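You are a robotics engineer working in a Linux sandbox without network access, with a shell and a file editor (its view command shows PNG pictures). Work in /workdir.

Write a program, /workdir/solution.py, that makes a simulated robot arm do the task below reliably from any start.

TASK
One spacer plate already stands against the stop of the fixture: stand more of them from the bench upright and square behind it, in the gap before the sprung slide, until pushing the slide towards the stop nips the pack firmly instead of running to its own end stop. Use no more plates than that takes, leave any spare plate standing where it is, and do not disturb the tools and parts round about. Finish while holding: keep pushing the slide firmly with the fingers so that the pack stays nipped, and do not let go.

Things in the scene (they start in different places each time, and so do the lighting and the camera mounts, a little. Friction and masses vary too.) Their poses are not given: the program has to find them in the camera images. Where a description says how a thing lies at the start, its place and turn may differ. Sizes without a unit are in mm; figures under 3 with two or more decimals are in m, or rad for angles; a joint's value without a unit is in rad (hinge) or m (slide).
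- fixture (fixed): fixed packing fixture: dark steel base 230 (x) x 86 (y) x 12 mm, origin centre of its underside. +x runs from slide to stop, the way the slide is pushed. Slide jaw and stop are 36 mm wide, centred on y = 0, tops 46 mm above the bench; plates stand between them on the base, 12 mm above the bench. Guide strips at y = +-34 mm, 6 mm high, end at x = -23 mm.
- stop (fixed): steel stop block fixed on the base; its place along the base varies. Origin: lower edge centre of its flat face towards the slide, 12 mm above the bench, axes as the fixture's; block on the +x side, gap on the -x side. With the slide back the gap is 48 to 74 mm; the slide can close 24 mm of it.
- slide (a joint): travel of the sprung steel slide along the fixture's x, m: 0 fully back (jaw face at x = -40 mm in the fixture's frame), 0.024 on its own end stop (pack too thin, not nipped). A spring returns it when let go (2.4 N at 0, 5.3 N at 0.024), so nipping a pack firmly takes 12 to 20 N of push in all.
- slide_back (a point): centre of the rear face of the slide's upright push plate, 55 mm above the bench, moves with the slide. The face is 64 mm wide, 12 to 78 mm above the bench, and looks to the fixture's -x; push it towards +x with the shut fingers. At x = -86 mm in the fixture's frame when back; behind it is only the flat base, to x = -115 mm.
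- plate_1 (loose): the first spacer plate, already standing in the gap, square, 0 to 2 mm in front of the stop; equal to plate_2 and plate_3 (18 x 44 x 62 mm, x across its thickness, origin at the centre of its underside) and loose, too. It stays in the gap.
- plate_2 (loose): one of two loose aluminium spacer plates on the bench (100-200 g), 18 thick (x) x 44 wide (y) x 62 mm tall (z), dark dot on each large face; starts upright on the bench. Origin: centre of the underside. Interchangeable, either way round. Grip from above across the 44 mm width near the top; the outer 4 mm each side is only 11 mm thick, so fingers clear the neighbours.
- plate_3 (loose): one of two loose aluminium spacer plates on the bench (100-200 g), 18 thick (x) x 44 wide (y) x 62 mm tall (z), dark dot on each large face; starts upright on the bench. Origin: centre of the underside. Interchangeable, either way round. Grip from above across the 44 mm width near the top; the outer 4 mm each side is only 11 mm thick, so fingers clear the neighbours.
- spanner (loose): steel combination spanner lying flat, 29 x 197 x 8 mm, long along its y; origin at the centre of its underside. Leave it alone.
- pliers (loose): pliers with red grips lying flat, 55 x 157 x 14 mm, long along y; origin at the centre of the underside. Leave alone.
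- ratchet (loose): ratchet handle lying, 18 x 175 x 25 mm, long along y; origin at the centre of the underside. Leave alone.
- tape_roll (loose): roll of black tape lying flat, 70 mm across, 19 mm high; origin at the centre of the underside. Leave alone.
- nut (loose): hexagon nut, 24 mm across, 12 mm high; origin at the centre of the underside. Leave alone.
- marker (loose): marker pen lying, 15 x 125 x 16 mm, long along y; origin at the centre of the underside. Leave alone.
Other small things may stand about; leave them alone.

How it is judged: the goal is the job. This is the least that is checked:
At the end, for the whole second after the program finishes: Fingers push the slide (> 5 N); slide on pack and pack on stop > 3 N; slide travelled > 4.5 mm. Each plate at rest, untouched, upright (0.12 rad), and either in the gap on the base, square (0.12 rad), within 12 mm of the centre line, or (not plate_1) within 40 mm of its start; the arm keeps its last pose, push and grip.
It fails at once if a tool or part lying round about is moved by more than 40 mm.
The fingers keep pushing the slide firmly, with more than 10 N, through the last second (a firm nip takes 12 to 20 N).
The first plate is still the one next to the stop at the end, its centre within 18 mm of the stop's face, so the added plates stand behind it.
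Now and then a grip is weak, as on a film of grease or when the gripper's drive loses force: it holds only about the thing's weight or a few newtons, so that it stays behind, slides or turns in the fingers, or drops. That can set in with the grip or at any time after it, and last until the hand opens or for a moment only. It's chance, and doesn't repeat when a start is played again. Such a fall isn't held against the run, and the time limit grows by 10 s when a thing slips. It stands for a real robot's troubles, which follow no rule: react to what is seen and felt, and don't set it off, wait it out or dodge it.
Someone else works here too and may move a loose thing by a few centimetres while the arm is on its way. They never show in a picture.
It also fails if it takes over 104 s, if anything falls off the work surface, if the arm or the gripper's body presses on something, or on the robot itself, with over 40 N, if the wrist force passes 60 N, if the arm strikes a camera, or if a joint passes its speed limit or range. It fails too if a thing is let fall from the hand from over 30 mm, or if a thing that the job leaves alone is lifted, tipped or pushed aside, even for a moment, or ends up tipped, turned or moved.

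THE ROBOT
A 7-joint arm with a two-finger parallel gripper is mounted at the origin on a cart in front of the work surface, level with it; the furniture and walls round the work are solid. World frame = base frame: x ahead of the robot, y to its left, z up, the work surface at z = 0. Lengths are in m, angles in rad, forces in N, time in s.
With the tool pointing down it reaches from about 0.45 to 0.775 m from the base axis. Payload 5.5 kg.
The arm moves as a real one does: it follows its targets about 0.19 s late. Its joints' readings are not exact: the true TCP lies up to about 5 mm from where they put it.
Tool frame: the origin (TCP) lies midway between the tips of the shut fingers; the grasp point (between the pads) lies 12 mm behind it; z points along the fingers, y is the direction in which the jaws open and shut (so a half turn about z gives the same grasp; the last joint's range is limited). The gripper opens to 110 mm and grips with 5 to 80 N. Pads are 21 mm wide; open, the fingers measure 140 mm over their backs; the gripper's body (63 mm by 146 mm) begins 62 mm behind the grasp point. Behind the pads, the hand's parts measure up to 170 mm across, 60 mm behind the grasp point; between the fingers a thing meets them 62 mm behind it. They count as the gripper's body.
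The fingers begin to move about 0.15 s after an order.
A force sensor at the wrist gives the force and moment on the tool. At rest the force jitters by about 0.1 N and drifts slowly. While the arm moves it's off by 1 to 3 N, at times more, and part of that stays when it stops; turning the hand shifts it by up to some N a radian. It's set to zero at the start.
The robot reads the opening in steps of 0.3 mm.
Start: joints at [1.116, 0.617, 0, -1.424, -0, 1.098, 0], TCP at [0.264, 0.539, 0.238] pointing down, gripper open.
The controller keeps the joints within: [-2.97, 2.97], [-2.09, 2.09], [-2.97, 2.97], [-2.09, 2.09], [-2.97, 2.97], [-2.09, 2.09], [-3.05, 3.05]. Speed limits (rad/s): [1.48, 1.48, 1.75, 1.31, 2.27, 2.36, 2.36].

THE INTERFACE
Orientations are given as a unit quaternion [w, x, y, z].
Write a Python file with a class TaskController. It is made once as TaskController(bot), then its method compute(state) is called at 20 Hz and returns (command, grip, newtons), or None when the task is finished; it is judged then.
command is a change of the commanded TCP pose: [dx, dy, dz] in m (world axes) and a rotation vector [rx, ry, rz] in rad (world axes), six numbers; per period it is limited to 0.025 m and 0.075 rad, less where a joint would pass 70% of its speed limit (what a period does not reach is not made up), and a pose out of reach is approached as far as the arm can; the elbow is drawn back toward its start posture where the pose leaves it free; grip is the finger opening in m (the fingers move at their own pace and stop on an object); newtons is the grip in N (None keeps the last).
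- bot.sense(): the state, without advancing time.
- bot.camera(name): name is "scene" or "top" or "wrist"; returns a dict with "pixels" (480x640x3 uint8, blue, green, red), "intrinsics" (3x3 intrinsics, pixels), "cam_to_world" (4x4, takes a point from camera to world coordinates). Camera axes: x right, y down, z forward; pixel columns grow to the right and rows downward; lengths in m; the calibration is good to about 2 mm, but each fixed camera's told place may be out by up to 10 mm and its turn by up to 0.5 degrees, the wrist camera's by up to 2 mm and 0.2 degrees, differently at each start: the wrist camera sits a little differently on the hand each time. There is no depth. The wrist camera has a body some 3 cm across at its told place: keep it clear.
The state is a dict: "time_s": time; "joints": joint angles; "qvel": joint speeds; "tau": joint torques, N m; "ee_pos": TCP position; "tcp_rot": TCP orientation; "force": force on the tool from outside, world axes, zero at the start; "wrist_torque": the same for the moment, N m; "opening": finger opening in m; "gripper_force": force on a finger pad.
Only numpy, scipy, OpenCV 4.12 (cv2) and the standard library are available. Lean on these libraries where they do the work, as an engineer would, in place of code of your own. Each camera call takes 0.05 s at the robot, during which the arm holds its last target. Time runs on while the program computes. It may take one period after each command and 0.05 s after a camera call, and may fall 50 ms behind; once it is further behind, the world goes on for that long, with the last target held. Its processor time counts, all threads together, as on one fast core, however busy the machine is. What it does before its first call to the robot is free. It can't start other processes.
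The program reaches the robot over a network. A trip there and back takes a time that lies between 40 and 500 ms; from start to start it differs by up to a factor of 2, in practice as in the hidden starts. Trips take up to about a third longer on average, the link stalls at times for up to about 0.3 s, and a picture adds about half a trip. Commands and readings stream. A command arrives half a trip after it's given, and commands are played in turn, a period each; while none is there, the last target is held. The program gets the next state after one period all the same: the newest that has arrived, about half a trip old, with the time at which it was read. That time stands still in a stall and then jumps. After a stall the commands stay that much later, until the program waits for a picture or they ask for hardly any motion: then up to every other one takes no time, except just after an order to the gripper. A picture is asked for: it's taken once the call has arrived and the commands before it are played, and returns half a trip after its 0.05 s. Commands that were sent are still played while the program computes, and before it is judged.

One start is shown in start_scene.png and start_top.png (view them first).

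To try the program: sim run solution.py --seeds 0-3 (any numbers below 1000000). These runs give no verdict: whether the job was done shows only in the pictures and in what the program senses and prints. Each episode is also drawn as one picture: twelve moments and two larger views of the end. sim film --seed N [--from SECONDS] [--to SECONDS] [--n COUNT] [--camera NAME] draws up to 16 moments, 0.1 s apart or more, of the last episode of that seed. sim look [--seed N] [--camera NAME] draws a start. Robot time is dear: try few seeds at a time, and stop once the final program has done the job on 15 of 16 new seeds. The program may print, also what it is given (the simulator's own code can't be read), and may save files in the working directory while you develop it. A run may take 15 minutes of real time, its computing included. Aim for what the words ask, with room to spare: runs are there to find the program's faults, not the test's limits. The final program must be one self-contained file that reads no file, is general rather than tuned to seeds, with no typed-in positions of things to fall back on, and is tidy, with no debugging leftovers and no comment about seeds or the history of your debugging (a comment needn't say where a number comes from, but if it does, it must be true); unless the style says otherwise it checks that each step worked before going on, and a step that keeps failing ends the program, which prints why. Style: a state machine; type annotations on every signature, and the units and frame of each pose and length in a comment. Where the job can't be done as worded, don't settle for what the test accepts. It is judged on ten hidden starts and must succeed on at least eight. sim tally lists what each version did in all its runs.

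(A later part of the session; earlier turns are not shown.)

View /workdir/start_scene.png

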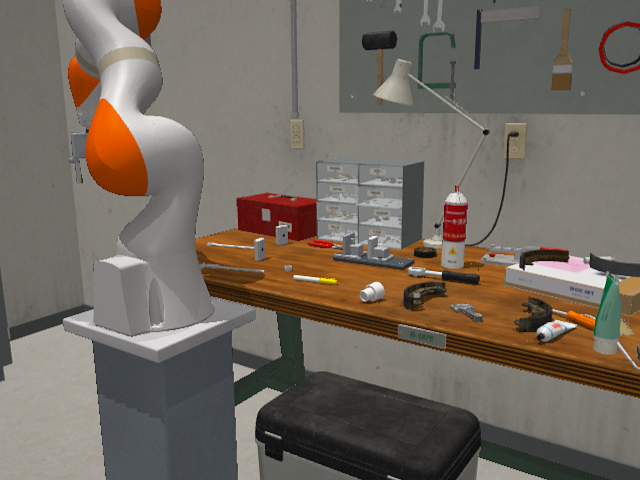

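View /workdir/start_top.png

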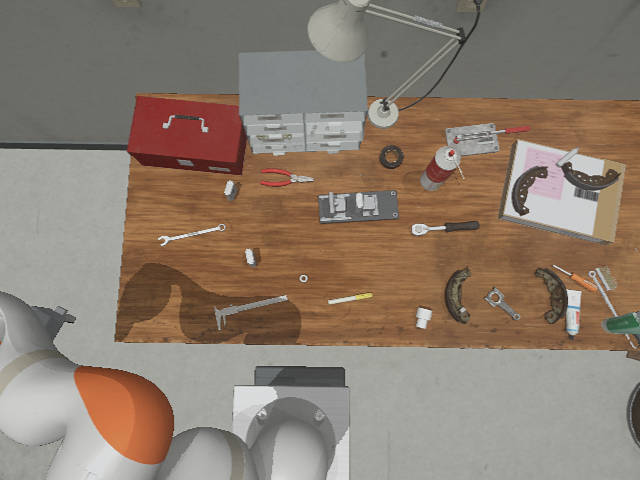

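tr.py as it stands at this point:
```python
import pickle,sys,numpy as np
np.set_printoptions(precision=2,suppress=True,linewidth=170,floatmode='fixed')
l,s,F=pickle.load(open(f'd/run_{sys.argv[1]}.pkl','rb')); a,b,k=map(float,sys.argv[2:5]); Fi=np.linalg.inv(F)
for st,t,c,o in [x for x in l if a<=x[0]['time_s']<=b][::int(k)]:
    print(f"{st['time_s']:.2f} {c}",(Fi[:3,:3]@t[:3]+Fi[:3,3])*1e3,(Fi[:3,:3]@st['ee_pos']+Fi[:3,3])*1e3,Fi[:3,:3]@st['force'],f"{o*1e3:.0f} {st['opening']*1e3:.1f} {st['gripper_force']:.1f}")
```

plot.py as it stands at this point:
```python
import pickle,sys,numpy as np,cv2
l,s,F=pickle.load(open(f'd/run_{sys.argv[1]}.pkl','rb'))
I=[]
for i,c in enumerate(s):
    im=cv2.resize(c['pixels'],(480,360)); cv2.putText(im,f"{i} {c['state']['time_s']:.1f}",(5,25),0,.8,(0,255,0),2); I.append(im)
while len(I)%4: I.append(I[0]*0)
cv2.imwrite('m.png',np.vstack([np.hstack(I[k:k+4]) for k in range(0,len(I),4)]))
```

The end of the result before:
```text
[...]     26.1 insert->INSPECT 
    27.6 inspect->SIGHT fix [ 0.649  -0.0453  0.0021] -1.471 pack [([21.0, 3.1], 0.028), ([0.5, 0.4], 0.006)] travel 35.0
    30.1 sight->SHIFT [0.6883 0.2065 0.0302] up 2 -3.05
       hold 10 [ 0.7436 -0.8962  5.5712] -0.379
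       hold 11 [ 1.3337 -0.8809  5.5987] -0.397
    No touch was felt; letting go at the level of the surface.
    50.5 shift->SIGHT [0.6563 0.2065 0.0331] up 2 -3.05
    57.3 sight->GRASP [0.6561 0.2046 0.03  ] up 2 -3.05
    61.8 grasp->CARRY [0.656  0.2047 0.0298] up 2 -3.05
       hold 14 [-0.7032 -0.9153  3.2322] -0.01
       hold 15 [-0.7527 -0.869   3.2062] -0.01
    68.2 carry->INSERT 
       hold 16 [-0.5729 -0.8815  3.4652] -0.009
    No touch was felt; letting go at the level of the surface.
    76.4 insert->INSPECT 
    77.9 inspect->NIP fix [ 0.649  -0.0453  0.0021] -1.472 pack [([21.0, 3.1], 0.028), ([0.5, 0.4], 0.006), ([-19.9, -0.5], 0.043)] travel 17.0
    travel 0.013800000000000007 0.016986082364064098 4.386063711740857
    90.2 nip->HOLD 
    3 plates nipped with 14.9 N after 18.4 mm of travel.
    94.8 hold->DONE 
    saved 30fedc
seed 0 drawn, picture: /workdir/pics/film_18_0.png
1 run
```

```bash
cd /workdir; python3 tr.py 30fedc 43 51 4; echo; python3 tr.py 30fedc 72 76.5 3;echo; python3 tr.py 30fedc 80 96 5; python3 plot.py 30fedc
```

View /workdir/m.png

```text
43.08 shift [-249.29   51.70   89.95] [-248.98   61.48   89.87] [ 1.10  0.98 -0.54] 0 17.8 25.0
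43.27 shift [-249.74   34.58   89.95] [-249.03   61.42   89.90] [ 1.06  1.13 -0.54] 0 17.8 25.0
43.48 shift [-249.81   32.20   89.95] [-249.07   57.14   89.89] [ 1.04  2.13 -0.25] 0 17.8 25.0
43.65 shift [-249.81   32.20   89.95] [-249.43   44.83   89.86] [ 1.03  0.86 -0.42] 0 17.8 25.0
43.85 shift [-249.81   32.20   89.95] [-249.74   34.42   89.88] [ 0.97  0.26 -0.40] 0 17.8 25.0
44.61 shift [-249.82   32.19   89.52] [-249.78   32.13   89.86] [ 1.22  0.87 -0.51] 0 17.8 25.0
44.82 shift [-249.97   32.02   82.38] [-249.76   32.17   89.90] [ 1.27  0.89 -0.51] 0 17.8 25.0
45.01 shift [-250.23   31.73   70.46] [-249.73   32.15   89.80] [ 1.32  0.92 -0.35] 0 17.8 25.0
45.20 shift [-250.48   31.45   58.48] [-249.87   32.12   87.06] [1.31 0.76 0.23] 0 17.8 25.0
45.35 shift [-250.67   31.23   49.72] [-249.99   31.96   80.53] [ 1.23  0.94 -0.25] 0 17.8 25.0
45.56 shift [-250.70   31.21   48.58] [-250.22   31.69   68.63] [ 1.68  0.27 -0.23] 0 17.8 25.0
45.80 shift [-250.70   31.21   46.15] [-250.49   31.29   55.05] [ 1.35  1.07 -0.34] 0 17.8 25.0
46.02 shift [-250.70   31.21   40.73] [-250.56   31.19   49.64] [ 0.93  1.05 -0.83] 0 18.1 6.0
46.16 shift [-250.70   31.21   38.64] [-250.67   31.20   48.51] [0.96 0.94 0.23] 0 18.1 6.0
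46.41 shift [-250.70   31.21   38.62] [-250.68   31.26   44.03] [0.56 0.90 0.78] 0 18.1 6.0
46.59 shift [-250.70   31.21   38.62] [-250.68   31.22   40.18] [0.88 1.25 1.44] 0 18.1 6.0
46.82 shift [-250.70   31.21   38.12] [-250.71   31.24   38.79] [0.69 0.96 1.22] 0 18.1 6.0
47.02 shift [-250.70   31.21   37.12] [-250.62   31.27   38.68] [0.90 0.94 1.35] 0 18.1 6.0
47.21 shift [-250.70   31.21   36.12] [-250.63   31.24   38.52] [0.90 0.94 1.18] 0 18.1 6.0
47.40 shift [-250.70   31.21   35.12] [-250.70   31.23   37.79] [0.86 0.94 1.37] 0 18.1 6.0
47.60 shift [-250.70   31.21   34.12] [-250.63   31.23   36.83] [0.96 0.95 1.04] 0 18.1 6.0
47.81 shift [-250.70   31.21   33.12] [-250.68   31.24   35.80] [1.10 0.92 1.21] 0 18.1 6.0
48.01 shift [-250.70   31.21   32.12] [-250.69   31.24   34.79] [0.62 1.05 1.21] 0 18.1 6.0
48.21 shift [-250.70   31.21   31.12] [-250.68   31.25   33.80] [0.79 0.88 1.24] 0 18.1 6.0
48.41 shift [-250.70   31.21   30.12] [-250.71   31.24   32.79] [0.46 1.10 1.14] 0 18.1 6.0
48.61 shift [-250.70   31.21   29.12] [-250.69   31.25   31.83] [0.86 0.84 1.34] 0 18.1 6.0
48.82 shift [-250.70   31.21   28.12] [-250.69   31.22   30.80] [0.46 0.97 1.22] 0 18.1 6.0
49.02 shift [-250.70   31.21   27.62] [-250.72   31.25   29.79] [0.48 1.17 1.40] 36 18.1 6.0
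49.21 shift [-250.70   31.21   27.62] [-250.73   31.23   28.82] [0.19 0.72 1.57] 36 18.1 6.0
49.41 shift [-250.70   31.21   27.62] [-250.71   31.25   27.94] [0.61 1.04 1.19] 36 18.1 6.0
49.58 shift [-250.70   31.21   27.62] [-250.66   31.23   27.67] [0.88 0.90 0.62] 36 34.9 0.0
49.78 shift [-250.71   29.31   32.85] [-250.65   31.21   27.61] [0.86 0.93 0.65] 36 35.9 0.0
49.98 shift [-250.77   21.99   52.99] [-250.63   31.21   27.62] [0.99 0.96 0.62] 36 35.9 0.0
50.20 shift [-250.84   14.15   74.57] [-250.62   30.53   29.33] [ 0.73  0.98 -0.28] 36 35.9 0.0
50.39 shift [-250.86   10.98   83.28] [-250.70   26.40   40.65] [ 1.07  1.26 -0.46] 36 35.9 0.0
50.60 sight [-250.86   10.94  112.03] [-250.79   19.51   60.22] [0.45 0.94 1.03] 36 35.9 0.0
50.73 sight [-250.86   11.02  122.89] [-250.84   15.41   71.63] [0.41 1.03 1.45] 110 35.9 0.0
51.00 sight [-250.79   12.43  122.89] [-250.82   11.16   85.79] [ 0.68  0.98 -0.92] 110 35.9 0.0

72.00 insert [-19.83  -0.93  48.57] [-19.81  -0.97  58.20] [ 0.16 -0.94 -0.62] 0 44.0 6.0
72.16 insert [-19.83  -0.93  48.41] [-19.81  -0.92  55.93] [-0.30 -0.93 -0.88] 0 44.0 6.0
72.30 insert [-19.83  -0.93  48.41] [-19.81  -0.96  52.52] [-0.50 -1.13 -1.26] 0 44.0 6.0
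72.45 insert [-19.83  -0.93  48.41] [-19.82  -0.99  49.69] [-0.17 -0.65 -1.11] 0 44.0 6.0
72.58 insert [-19.83  -0.93  47.91] [-19.83  -0.98  48.69] [ 0.04 -0.74 -0.99] 0 44.0 6.0
72.75 insert [-19.83  -0.93  47.16] [-19.79  -0.93  48.47] [-0.02 -1.09  0.73] 0 44.0 6.0
72.88 insert [-19.83  -0.93  46.41] [-19.81  -0.95  48.42] [-0.15 -1.20  0.80] 0 44.0 6.0
73.04 insert [-19.83  -0.93  45.66] [-19.83  -0.90  48.27] [-0.02 -0.97  0.64] 0 44.0 6.0
73.20 insert [-19.83  -0.93  44.91] [-19.79  -0.93  47.66] [-0.15 -1.27  0.79] 0 44.0 6.0
73.35 insert [-19.83  -0.93  44.16] [-19.82  -0.92  46.94] [ 0.27 -1.50  0.57] 0 44.0 6.0
73.50 insert [-19.83  -0.93  43.41] [-19.80  -0.92  46.20] [ 0.04 -1.43  0.63] 0 44.0 6.0
73.66 insert [-19.83  -0.93  42.66] [-19.77  -0.92  45.41] [-0.10 -1.32  0.75] 0 44.0 6.0
73.78 insert [-19.83  -0.93  41.91] [-19.79  -0.92  44.80] [-0.45 -1.22  0.80] 0 44.0 6.0
73.95 insert [-19.83  -0.93  41.16] [-19.78  -0.95  43.94] [-0.46 -1.32  0.63] 0 44.0 6.0
74.11 insert [-19.83  -0.93  40.41] [-19.83  -0.90  43.18] [-0.16 -1.29  0.79] 0 44.0 6.0
74.23 insert [-19.83  -0.93  39.66] [-19.80  -0.95  42.52] [-0.08 -1.54  0.64] 0 44.0 6.0
74.38 insert [-19.83  -0.93  38.91] [-19.80  -0.92  41.80] [ 0.15 -1.60  0.58] 0 44.0 6.0
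74.55 insert [-19.83  -0.93  38.16] [-19.78  -0.92  40.97] [-0.37 -1.60  1.20] 0 44.0 6.0
74.68 insert [-19.83  -0.93  37.41] [-19.84  -0.93  40.29] [-0.07 -1.20  0.85] 0 44.0 6.0
74.86 insert [-19.83  -0.93  37.41] [-19.82  -0.92  39.60] [-0.20 -1.40  0.67] 62 44.0 6.0
75.01 insert [-19.83  -0.93  37.41] [-19.79  -0.94  38.90] [-0.38 -1.47  0.55] 62 44.0 6.0
75.15 insert [-19.83  -0.93  37.41] [-19.81  -0.95  38.24] [-0.55 -1.20  0.41] 62 44.0 6.0
75.30 insert [-19.83  -0.93  37.41] [-19.81  -0.93  37.63] [-0.32 -0.96 -0.12] 62 45.6 0.0
75.44 insert [-19.83  -0.93  37.41] [-19.79  -0.95  37.44] [-0.40 -0.98 -0.05] 62 61.2 0.0
75.55 insert [-19.82  -0.93  38.27] [-19.79  -0.93  37.43] [-0.39 -1.02 -0.03] 62 61.8 0.0
75.73 insert [-19.75  -0.93  47.27] [-19.80  -0.90  37.43] [-0.32 -1.07 -0.05] 62 62.1 0.0
75.91 insert [-19.62  -0.93  64.41] [-19.83  -0.91  37.42] [-0.30 -0.98 -0.02] 62 62.1 0.0
76.05 insert [-19.48  -0.93  82.25] [-19.83  -0.95  38.02] [-0.22 -1.00 -0.30] 62 62.1 0.0
76.20 insert [-19.39  -0.93  94.84] [-19.76  -1.03  43.40] [-0.16 -0.47 -1.26] 62 62.1 0.0
76.35 insert [-19.37  -0.93  97.41] [-19.68  -0.94  56.27] [-0.58 -0.70 -0.10] 62 62.1 0.0
76.49 inspect [-19.37  -0.93 120.27] [-19.51  -0.87  72.07] [-0.08 -1.60 -0.13] 62 62.1 0.0

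80.01 nip [-104.50    0.00   50.00] [-104.43    0.14   80.49] [-0.12 -0.84 -0.59] 0 0.3 0.0
80.21 nip [-104.50    0.00   50.00] [-104.51   -0.00   59.70] [-0.39 -1.46 -0.58] 0 0.3 0.0
80.51 nip [-104.50    0.00   50.00] [-104.46   -0.03   50.45] [-0.07 -0.77  0.11] 0 0.3 0.0
80.73 nip [-104.50    0.00   50.00] [-104.48    0.02   50.06] [-0.13 -0.80  0.13] 0 0.3 0.0
80.99 nip [-102.86   -0.00   50.00] [-104.44   -0.01   49.99] [-0.23 -0.83  0.10] 0 0.3 0.0
81.27 nip [-98.00  -0.00  50.00] [-104.47    0.05   50.02] [-0.26 -0.84  0.09] 0 0.3 0.0
81.51 nip [-93.00  -0.00  50.00] [-103.26    0.01   50.01] [-0.52 -0.96  0.21] 0 0.3 0.0
81.76 nip [-88.03   0.00  50.00] [-99.08   0.01  49.99] [-3.73 -1.09  0.83] 0 0.3 1.5
82.00 nip [-85.54   0.00  50.00] [-94.55  -0.05  50.00] [-3.66 -2.35  0.82] 0 0.3 1.8
82.27 nip [-85.51  -0.00  50.00] [-89.31  -0.10  50.00] [-4.55 -2.53  1.71] 0 0.3 2.1
82.50 nip [-85.51  -0.00  50.00] [-86.38  -0.13  50.01] [-4.39 -3.45  2.20] 0 0.3 2.3
83.22 nip [-85.47   0.00  50.00] [-85.90  -0.17  49.97] [-4.66 -3.38  2.37] 0 0.3 2.3
83.47 nip [-84.54  -0.00  50.00] [-85.88  -0.15  50.00] [-4.69 -3.39  2.34] 0 0.3 2.3
83.70 nip [-84.13  -0.00  50.00] [-85.85  -0.13  50.01] [-4.77 -3.40  2.35] 0 0.3 2.3
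83.96 nip [-83.98  -0.00  50.00] [-85.14  -0.15  50.00] [-5.20 -3.67  2.41] 0 0.3 2.5
84.23 nip [-83.83  -0.00  50.00] [-84.56  -0.17  50.00] [-5.38 -3.57  2.28] 0 0.3 2.5
84.44 nip [-83.68  -0.00  50.00] [-84.45  -0.14  50.00] [-5.49 -3.67  2.44] 0 0.3 2.5
84.71 nip [-83.53  -0.00  50.00] [-84.32  -0.18  49.99] [-5.48 -3.73  2.32] 0 0.3 2.5
84.97 nip [-83.38  -0.00  50.00] [-84.11  -0.16  50.01] [-5.17 -3.84  2.49] 0 0.3 2.6
85.22 nip [-83.23  -0.00  50.00] [-83.95  -0.17  49.99] [-5.41 -3.81  2.47] 0 0.3 2.6
85.45 nip [-83.08  -0.00  50.00] [-83.82  -0.14  50.02] [-5.28 -3.70  2.42] 0 0.3 2.6
85.72 nip [-82.93  -0.00  50.00] [-83.67  -0.15  49.99] [-5.31 -3.85  2.43] 0 0.3 2.6
85.97 nip [-82.78  -0.00  50.00] [-83.52  -0.15  50.02] [-5.47 -3.86  2.40] 0 0.3 2.6
86.23 nip [-82.63  -0.00  50.00] [-83.36  -0.17  50.00] [-5.46 -3.93  2.34] 0 0.3 2.6
86.45 nip [-82.48  -0.00  50.00] [-83.23  -0.15  50.02] [-5.37 -3.95  2.48] 0 0.3 2.6
86.69 nip [-82.33  -0.00  50.00] [-83.08  -0.19  49.96] [-5.50 -3.84  2.33] 0 0.3 2.6
86.95 nip [-82.18  -0.00  50.00] [-82.94  -0.17  49.99] [-5.41 -4.01  2.46] 0 0.3 2.6
87.22 nip [-82.03  -0.00  50.00] [-82.81  -0.16  50.02] [-5.61 -4.13  2.41] 0 0.3 2.6
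87.46 nip [-81.88  -0.00  50.00] [-82.66  -0.17  50.02] [-5.91 -4.25  2.36] 0 0.3 2.8
87.70 nip [-81.73  -0.00  50.00] [-82.53  -0.19  50.00] [-5.86 -4.13  2.51] 0 0.3 2.8
87.97 nip [-81.58  -0.00  50.00] [-82.33  -0.18  50.00] [-5.80 -4.35  2.46] 0 0.3 2.8
88.22 nip [-81.43  -0.00  50.00] [-82.22  -0.20  49.98] [-5.87 -4.10  2.37] 0 0.3 2.8
88.47 nip [-81.28  -0.00  50.00] [-82.09  -0.17  50.00] [-6.00 -4.18  2.47] 0 0.3 2.8
88.73 nip [-81.13  -0.00  50.00] [-81.86  -0.19  49.99] [-6.01 -4.31  2.61] 0 0.3 2.8
88.97 nip [-80.98  -0.00  50.00] [-81.77  -0.17  50.01] [-6.10 -4.40  2.55] 0 0.3 2.9
89.22 nip [-80.83  -0.00  50.00] [-81.61  -0.17  50.02] [-5.97 -4.40  2.64] 0 0.3 2.9
89.48 nip [-80.68  -0.00  50.00] [-81.49  -0.15  50.02] [-6.74 -4.44  2.67] 0 0.3 3.2
89.69 nip [-80.53  -0.00  50.00] [-81.49  -0.17  50.02] [-7.87 -4.55  2.82] 0 0.3 3.8
89.96 nip [-80.38  -0.00  50.00] [-81.45  -0.17  50.00] [-9.40 -4.61  2.92] 0 0.3 4.5
90.19 hold [-80.26  -0.00  50.00] [-81.44  -0.18  50.01] [-10.72  -4.63   3.04] 0 0.3 5.2
90.48 hold [-80.26  -0.00  50.00] [-81.40  -0.19  50.02] [-12.55  -4.87   3.25] 0 0.3 6.1
90.73 hold [-80.26  -0.00  50.00] [-81.37  -0.19  50.02] [-13.49  -4.85   3.18] 0 0.3 6.5
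90.97 hold [-80.26  -0.00  50.00] [-81.37  -0.20  50.01] [-13.58  -4.91   3.30] 0 0.3 6.6
91.23 hold [-80.19  -0.00  50.00] [-81.42  -0.16  50.01] [-13.61  -4.91   3.32] 0 0.3 6.6
91.47 hold [-80.19  -0.00  50.00] [-81.36  -0.20  50.01] [-13.93  -4.99   3.46] 0 0.3 6.8
91.68 hold [-80.19  -0.00  50.00] [-81.37  -0.18  50.04] [-14.16  -4.97   3.39] 0 0.3 6.9
91.92 hold [-80.14  -0.00  50.00] [-81.38  -0.20  49.99] [-14.19  -4.91   3.41] 0 0.3 6.9
92.13 hold [-80.14  -0.00  50.00] [-81.38  -0.19  50.03] [-14.16  -4.94   3.37] 0 0.3 6.9
92.41 hold [-80.14  -0.00  50.00] [-81.40  -0.19  50.01] [-14.66  -4.97   3.37] 0 0.3 7.1
92.72 hold [-80.10  -0.00  50.00] [-81.33  -0.19  50.02] [-14.70  -4.98   3.36] 0 0.3 7.1
92.96 hold [-80.10  -0.00  50.00] [-81.37  -0.19  50.01] [-14.78  -4.91   3.38] 0 0.3 7.1
93.23 hold [-80.10  -0.00  50.00] [-81.32  -0.21  50.01] [-15.00  -5.01   3.43] 0 0.3 7.3
93.47 hold [-80.10  -0.00  50.00] [-81.37  -0.16  50.05] [-15.08  -4.91   3.41] 0 0.3 7.3
93.72 hold [-80.10  -0.00  50.00] [-81.33  -0.20  50.02] [-15.05  -4.97   3.49] 0 0.3 7.3
93.98 hold [-80.10  -0.00  50.00] [-81.34  -0.21  50.00] [-15.08  -4.98   3.43] 0 0.3 7.3
94.22 hold [-80.10  -0.00  50.00] [-81.36  -0.22  50.00] [-15.06  -4.99   3.42] 0 0.3 7.3
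```

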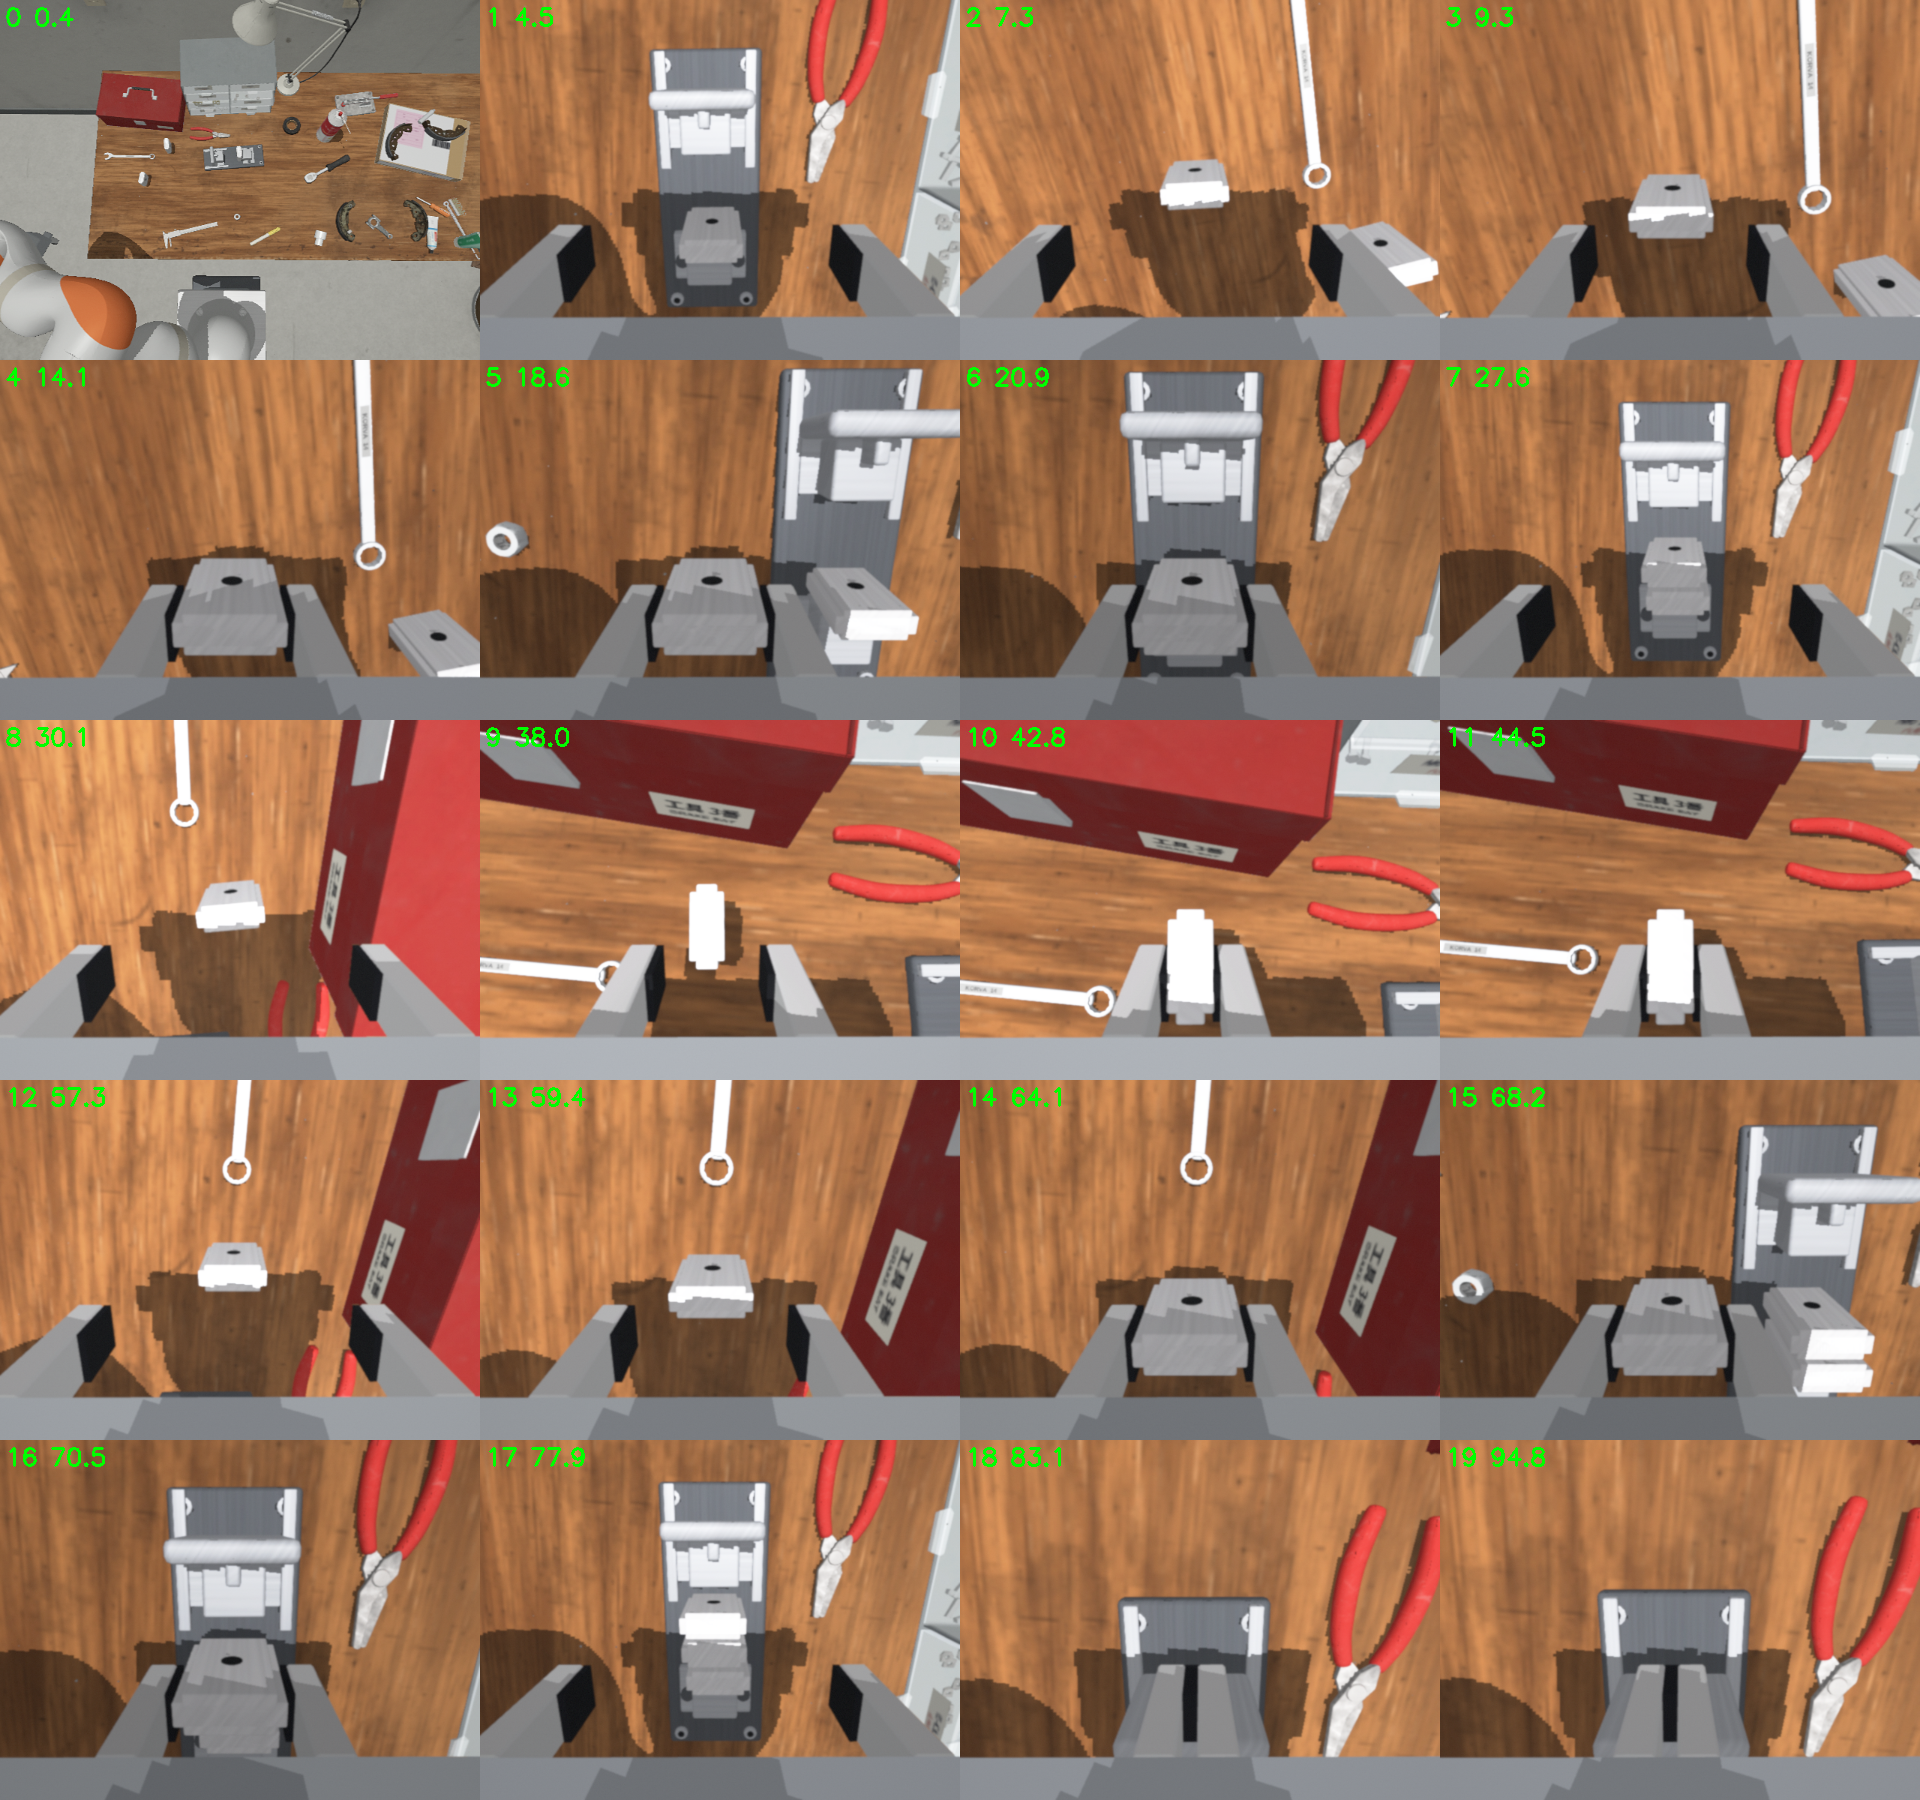

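```bash
cd /workdir; python3 - <<'E'
import pickle,numpy as np
np.set_printoptions(precision=3,suppress=True,linewidth=170)
l,s,F=pickle.load(open('d/run_30fedc.pkl','rb'))
for st,t,c,o in [x for x in l if 30<=x[0]['time_s']<=38.2][::6]: print(round(st['time_s'],2),t,st['ee_pos']-t[:3],st['qvel'])
for st,t,c,o in [x for x in l if 11.8<=x[0]['time_s']<=18.6][::6]: print(round(st['time_s'],2),t,st['ee_pos']-t[:3],np.abs(st['qvel']).max())
E
```

```text
30.39 [ 0.69   0.208  0.125  4.706 -0.002] [ 0.  0. -0.] [-0.002 -0.001  0.002  0.001 -0.002  0.001  0.001]
30.71 [ 0.687  0.207  0.125  4.519 -0.059] [ 0.003  0.    -0.   ] [-0.001 -0.     0.001 -0.     0.001 -0.001 -0.   ]
30.98 [ 0.683  0.207  0.125  4.26  -0.137] [ 0.006  0.001 -0.   ] [-0.033 -0.047 -0.012 -0.091  0.133 -0.09   0.287]
31.31 [ 0.679  0.206  0.125  4.002 -0.216] [ 0.007  0.001 -0.   ] [-0.051 -0.152 -0.037 -0.315  0.268 -0.337  0.612]
31.57 [ 0.675  0.206  0.125  3.744 -0.295] [ 0.007  0.001 -0.   ] [-0.004 -0.183 -0.058 -0.395  0.245 -0.46   0.636]
31.82 [ 0.671  0.205  0.125  3.485 -0.373] [ 0.008  0.001 -0.   ] [ 0.067 -0.184 -0.099 -0.422  0.207 -0.529  0.67 ]
32.2 [ 0.668  0.205  0.125  3.259 -0.442] [ 0.007  0.001 -0.   ] [ 0.073 -0.06  -0.074 -0.148  0.052 -0.215  0.289]
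32.5 [ 0.668  0.205  0.124  3.232 -0.45 ] [0.005 0.001 0.   ] [ 0.37  -0.09  -0.34  -0.315  0.064 -0.482  0.875]
32.8 [ 0.668  0.205  0.098  3.232 -0.45 ] [0.001 0.    0.026] [ 0.365  0.004 -0.34  -0.149 -0.027 -0.241  0.721]
33.1 [ 0.668  0.205  0.079  3.232 -0.45 ] [0.    0.    0.046] [-0.021  0.015  0.042 -0.008 -0.107 -0.056  0.134]
33.34 [ 0.668  0.205  0.078  3.232 -0.45 ] [ 0.    -0.     0.032] [-0.079  0.154  0.121 -0.003 -0.075 -0.179  0.072]
33.69 [ 0.668  0.205  0.078  3.232 -0.45 ] [-0.    -0.     0.003] [-0.042  0.05   0.064  0.003 -0.089 -0.059  0.075]
34.0 [ 0.668  0.205  0.078  3.232 -0.45 ] [-0. -0.  0.] [-0.026 -0.002  0.037 -0.001 -0.089 -0.01   0.071]
34.3 [ 0.668  0.205  0.078  3.232 -0.45 ] [-0. -0. -0.] [-0.025 -0.003  0.032  0.    -0.079 -0.003  0.066]
34.61 [ 0.668  0.205  0.078  3.232 -0.45 ] [-0. -0. -0.] [-0.022 -0.002  0.032  0.    -0.074 -0.     0.058]
34.88 [ 0.668  0.205  0.078  3.232 -0.45 ] [-0. -0. -0.] [-0.016 -0.003  0.026  0.    -0.067 -0.003  0.057]
35.2 [ 0.668  0.205  0.078  3.232 -0.45 ] [-0.  0. -0.] [-0.013  0.     0.024  0.002 -0.06  -0.001  0.052]
35.5 [ 0.668  0.205  0.078  3.232 -0.45 ] [-0. -0. -0.] [-0.016 -0.002  0.022 -0.004 -0.055 -0.001  0.044]
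35.78 [ 0.668  0.205  0.078  3.232 -0.45 ] [-0. -0. -0.] [-0.015 -0.003  0.018  0.004 -0.049 -0.001  0.04 ]
36.08 [ 0.668  0.205  0.078  3.232 -0.45 ] [-0. -0. -0.] [-0.012 -0.004  0.02   0.002 -0.044 -0.002  0.037]
36.39 [ 0.668  0.205  0.078  3.232 -0.45 ] [-0. -0. -0.] [-0.01  -0.002  0.015  0.001 -0.042 -0.002  0.031]
36.71 [ 0.668  0.205  0.078  3.232 -0.45 ] [-0. -0. -0.] [-0.01  -0.006  0.015  0.001 -0.04  -0.003  0.031]
36.98 [ 0.668  0.205  0.078  3.232 -0.45 ] [ 0. -0.  0.] [-0.011 -0.003  0.011  0.002 -0.037 -0.001  0.025]
37.25 [ 0.668  0.205  0.078  3.232 -0.45 ] [ 0. -0.  0.] [-0.009 -0.001  0.013 -0.003 -0.033  0.001  0.028]
11.84 [0.558 0.294 0.036 4.571 0.   ] [ 0. -0. -0.] 0.0031180841451387597
12.13 [0.558 0.294 0.049 4.571 0.   ] [-0.    -0.    -0.014] 0.0039785881855949334
12.44 [0.558 0.294 0.067 4.571 0.   ] [-0.    -0.    -0.029] 0.055372936903016444
12.72 [0.558 0.294 0.085 4.571 0.   ] [-0.    -0.    -0.033] 0.09680034579762573
13.03 [0.558 0.294 0.092 4.571 0.   ] [-0.    -0.    -0.022] 0.09700853740811718
13.32 [0.558 0.294 0.092 4.571 0.   ] [ 0.    -0.    -0.005] 0.062258435526244146
13.64 [0.558 0.293 0.092 4.571 0.   ] [-0.  0. -0.] 0.007091775249151508
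14.47 [0.555 0.273 0.092 4.586 0.   ] [ 0.002  0.021 -0.   ] 0.002572560523460008
14.76 [0.551 0.237 0.092 4.61  0.   ] [ 0.006  0.053 -0.   ] 0.102794062328726
15.07 [0.548 0.201 0.092 4.635 0.   ] [ 0.007  0.063 -0.   ] 0.197172466192584
15.32 [0.544 0.165 0.092 4.659 0.   ] [ 0.008  0.07  -0.   ] 0.23891846605477574
15.66 [0.54  0.13  0.092 4.684 0.   ] [ 0.007  0.066 -0.   ] 0.2542541164638001
15.97 [0.536 0.094 0.092 4.708 0.   ] [ 0.007  0.065 -0.   ] 0.2620732030454512
16.25 [0.532 0.058 0.092 4.732 0.   ] [ 0.008  0.067 -0.   ] 0.27430151786302565
16.57 [0.531 0.023 0.092 4.757 0.   ] [ 0.004  0.065 -0.   ] 0.28243241500540966
16.87 [ 0.545 -0.01   0.092  4.781  0.   ] [-0.014  0.062 -0.   ] 0.28866126335248077
17.16 [ 0.56  -0.042  0.092  4.805  0.   ] [-0.026  0.06  -0.   ] 0.2831031185671052
17.46 [ 0.564 -0.051  0.092  4.812  0.   ] [-0.017  0.036 -0.   ] 0.27014773805578635
17.76 [ 0.564 -0.051  0.092  4.812  0.   ] [-0.003  0.007 -0.   ] 0.1514516434321704
18.05 [ 0.564 -0.051  0.092  4.812  0.   ] [-0.  0. -0.] 0.017784773052248473
```

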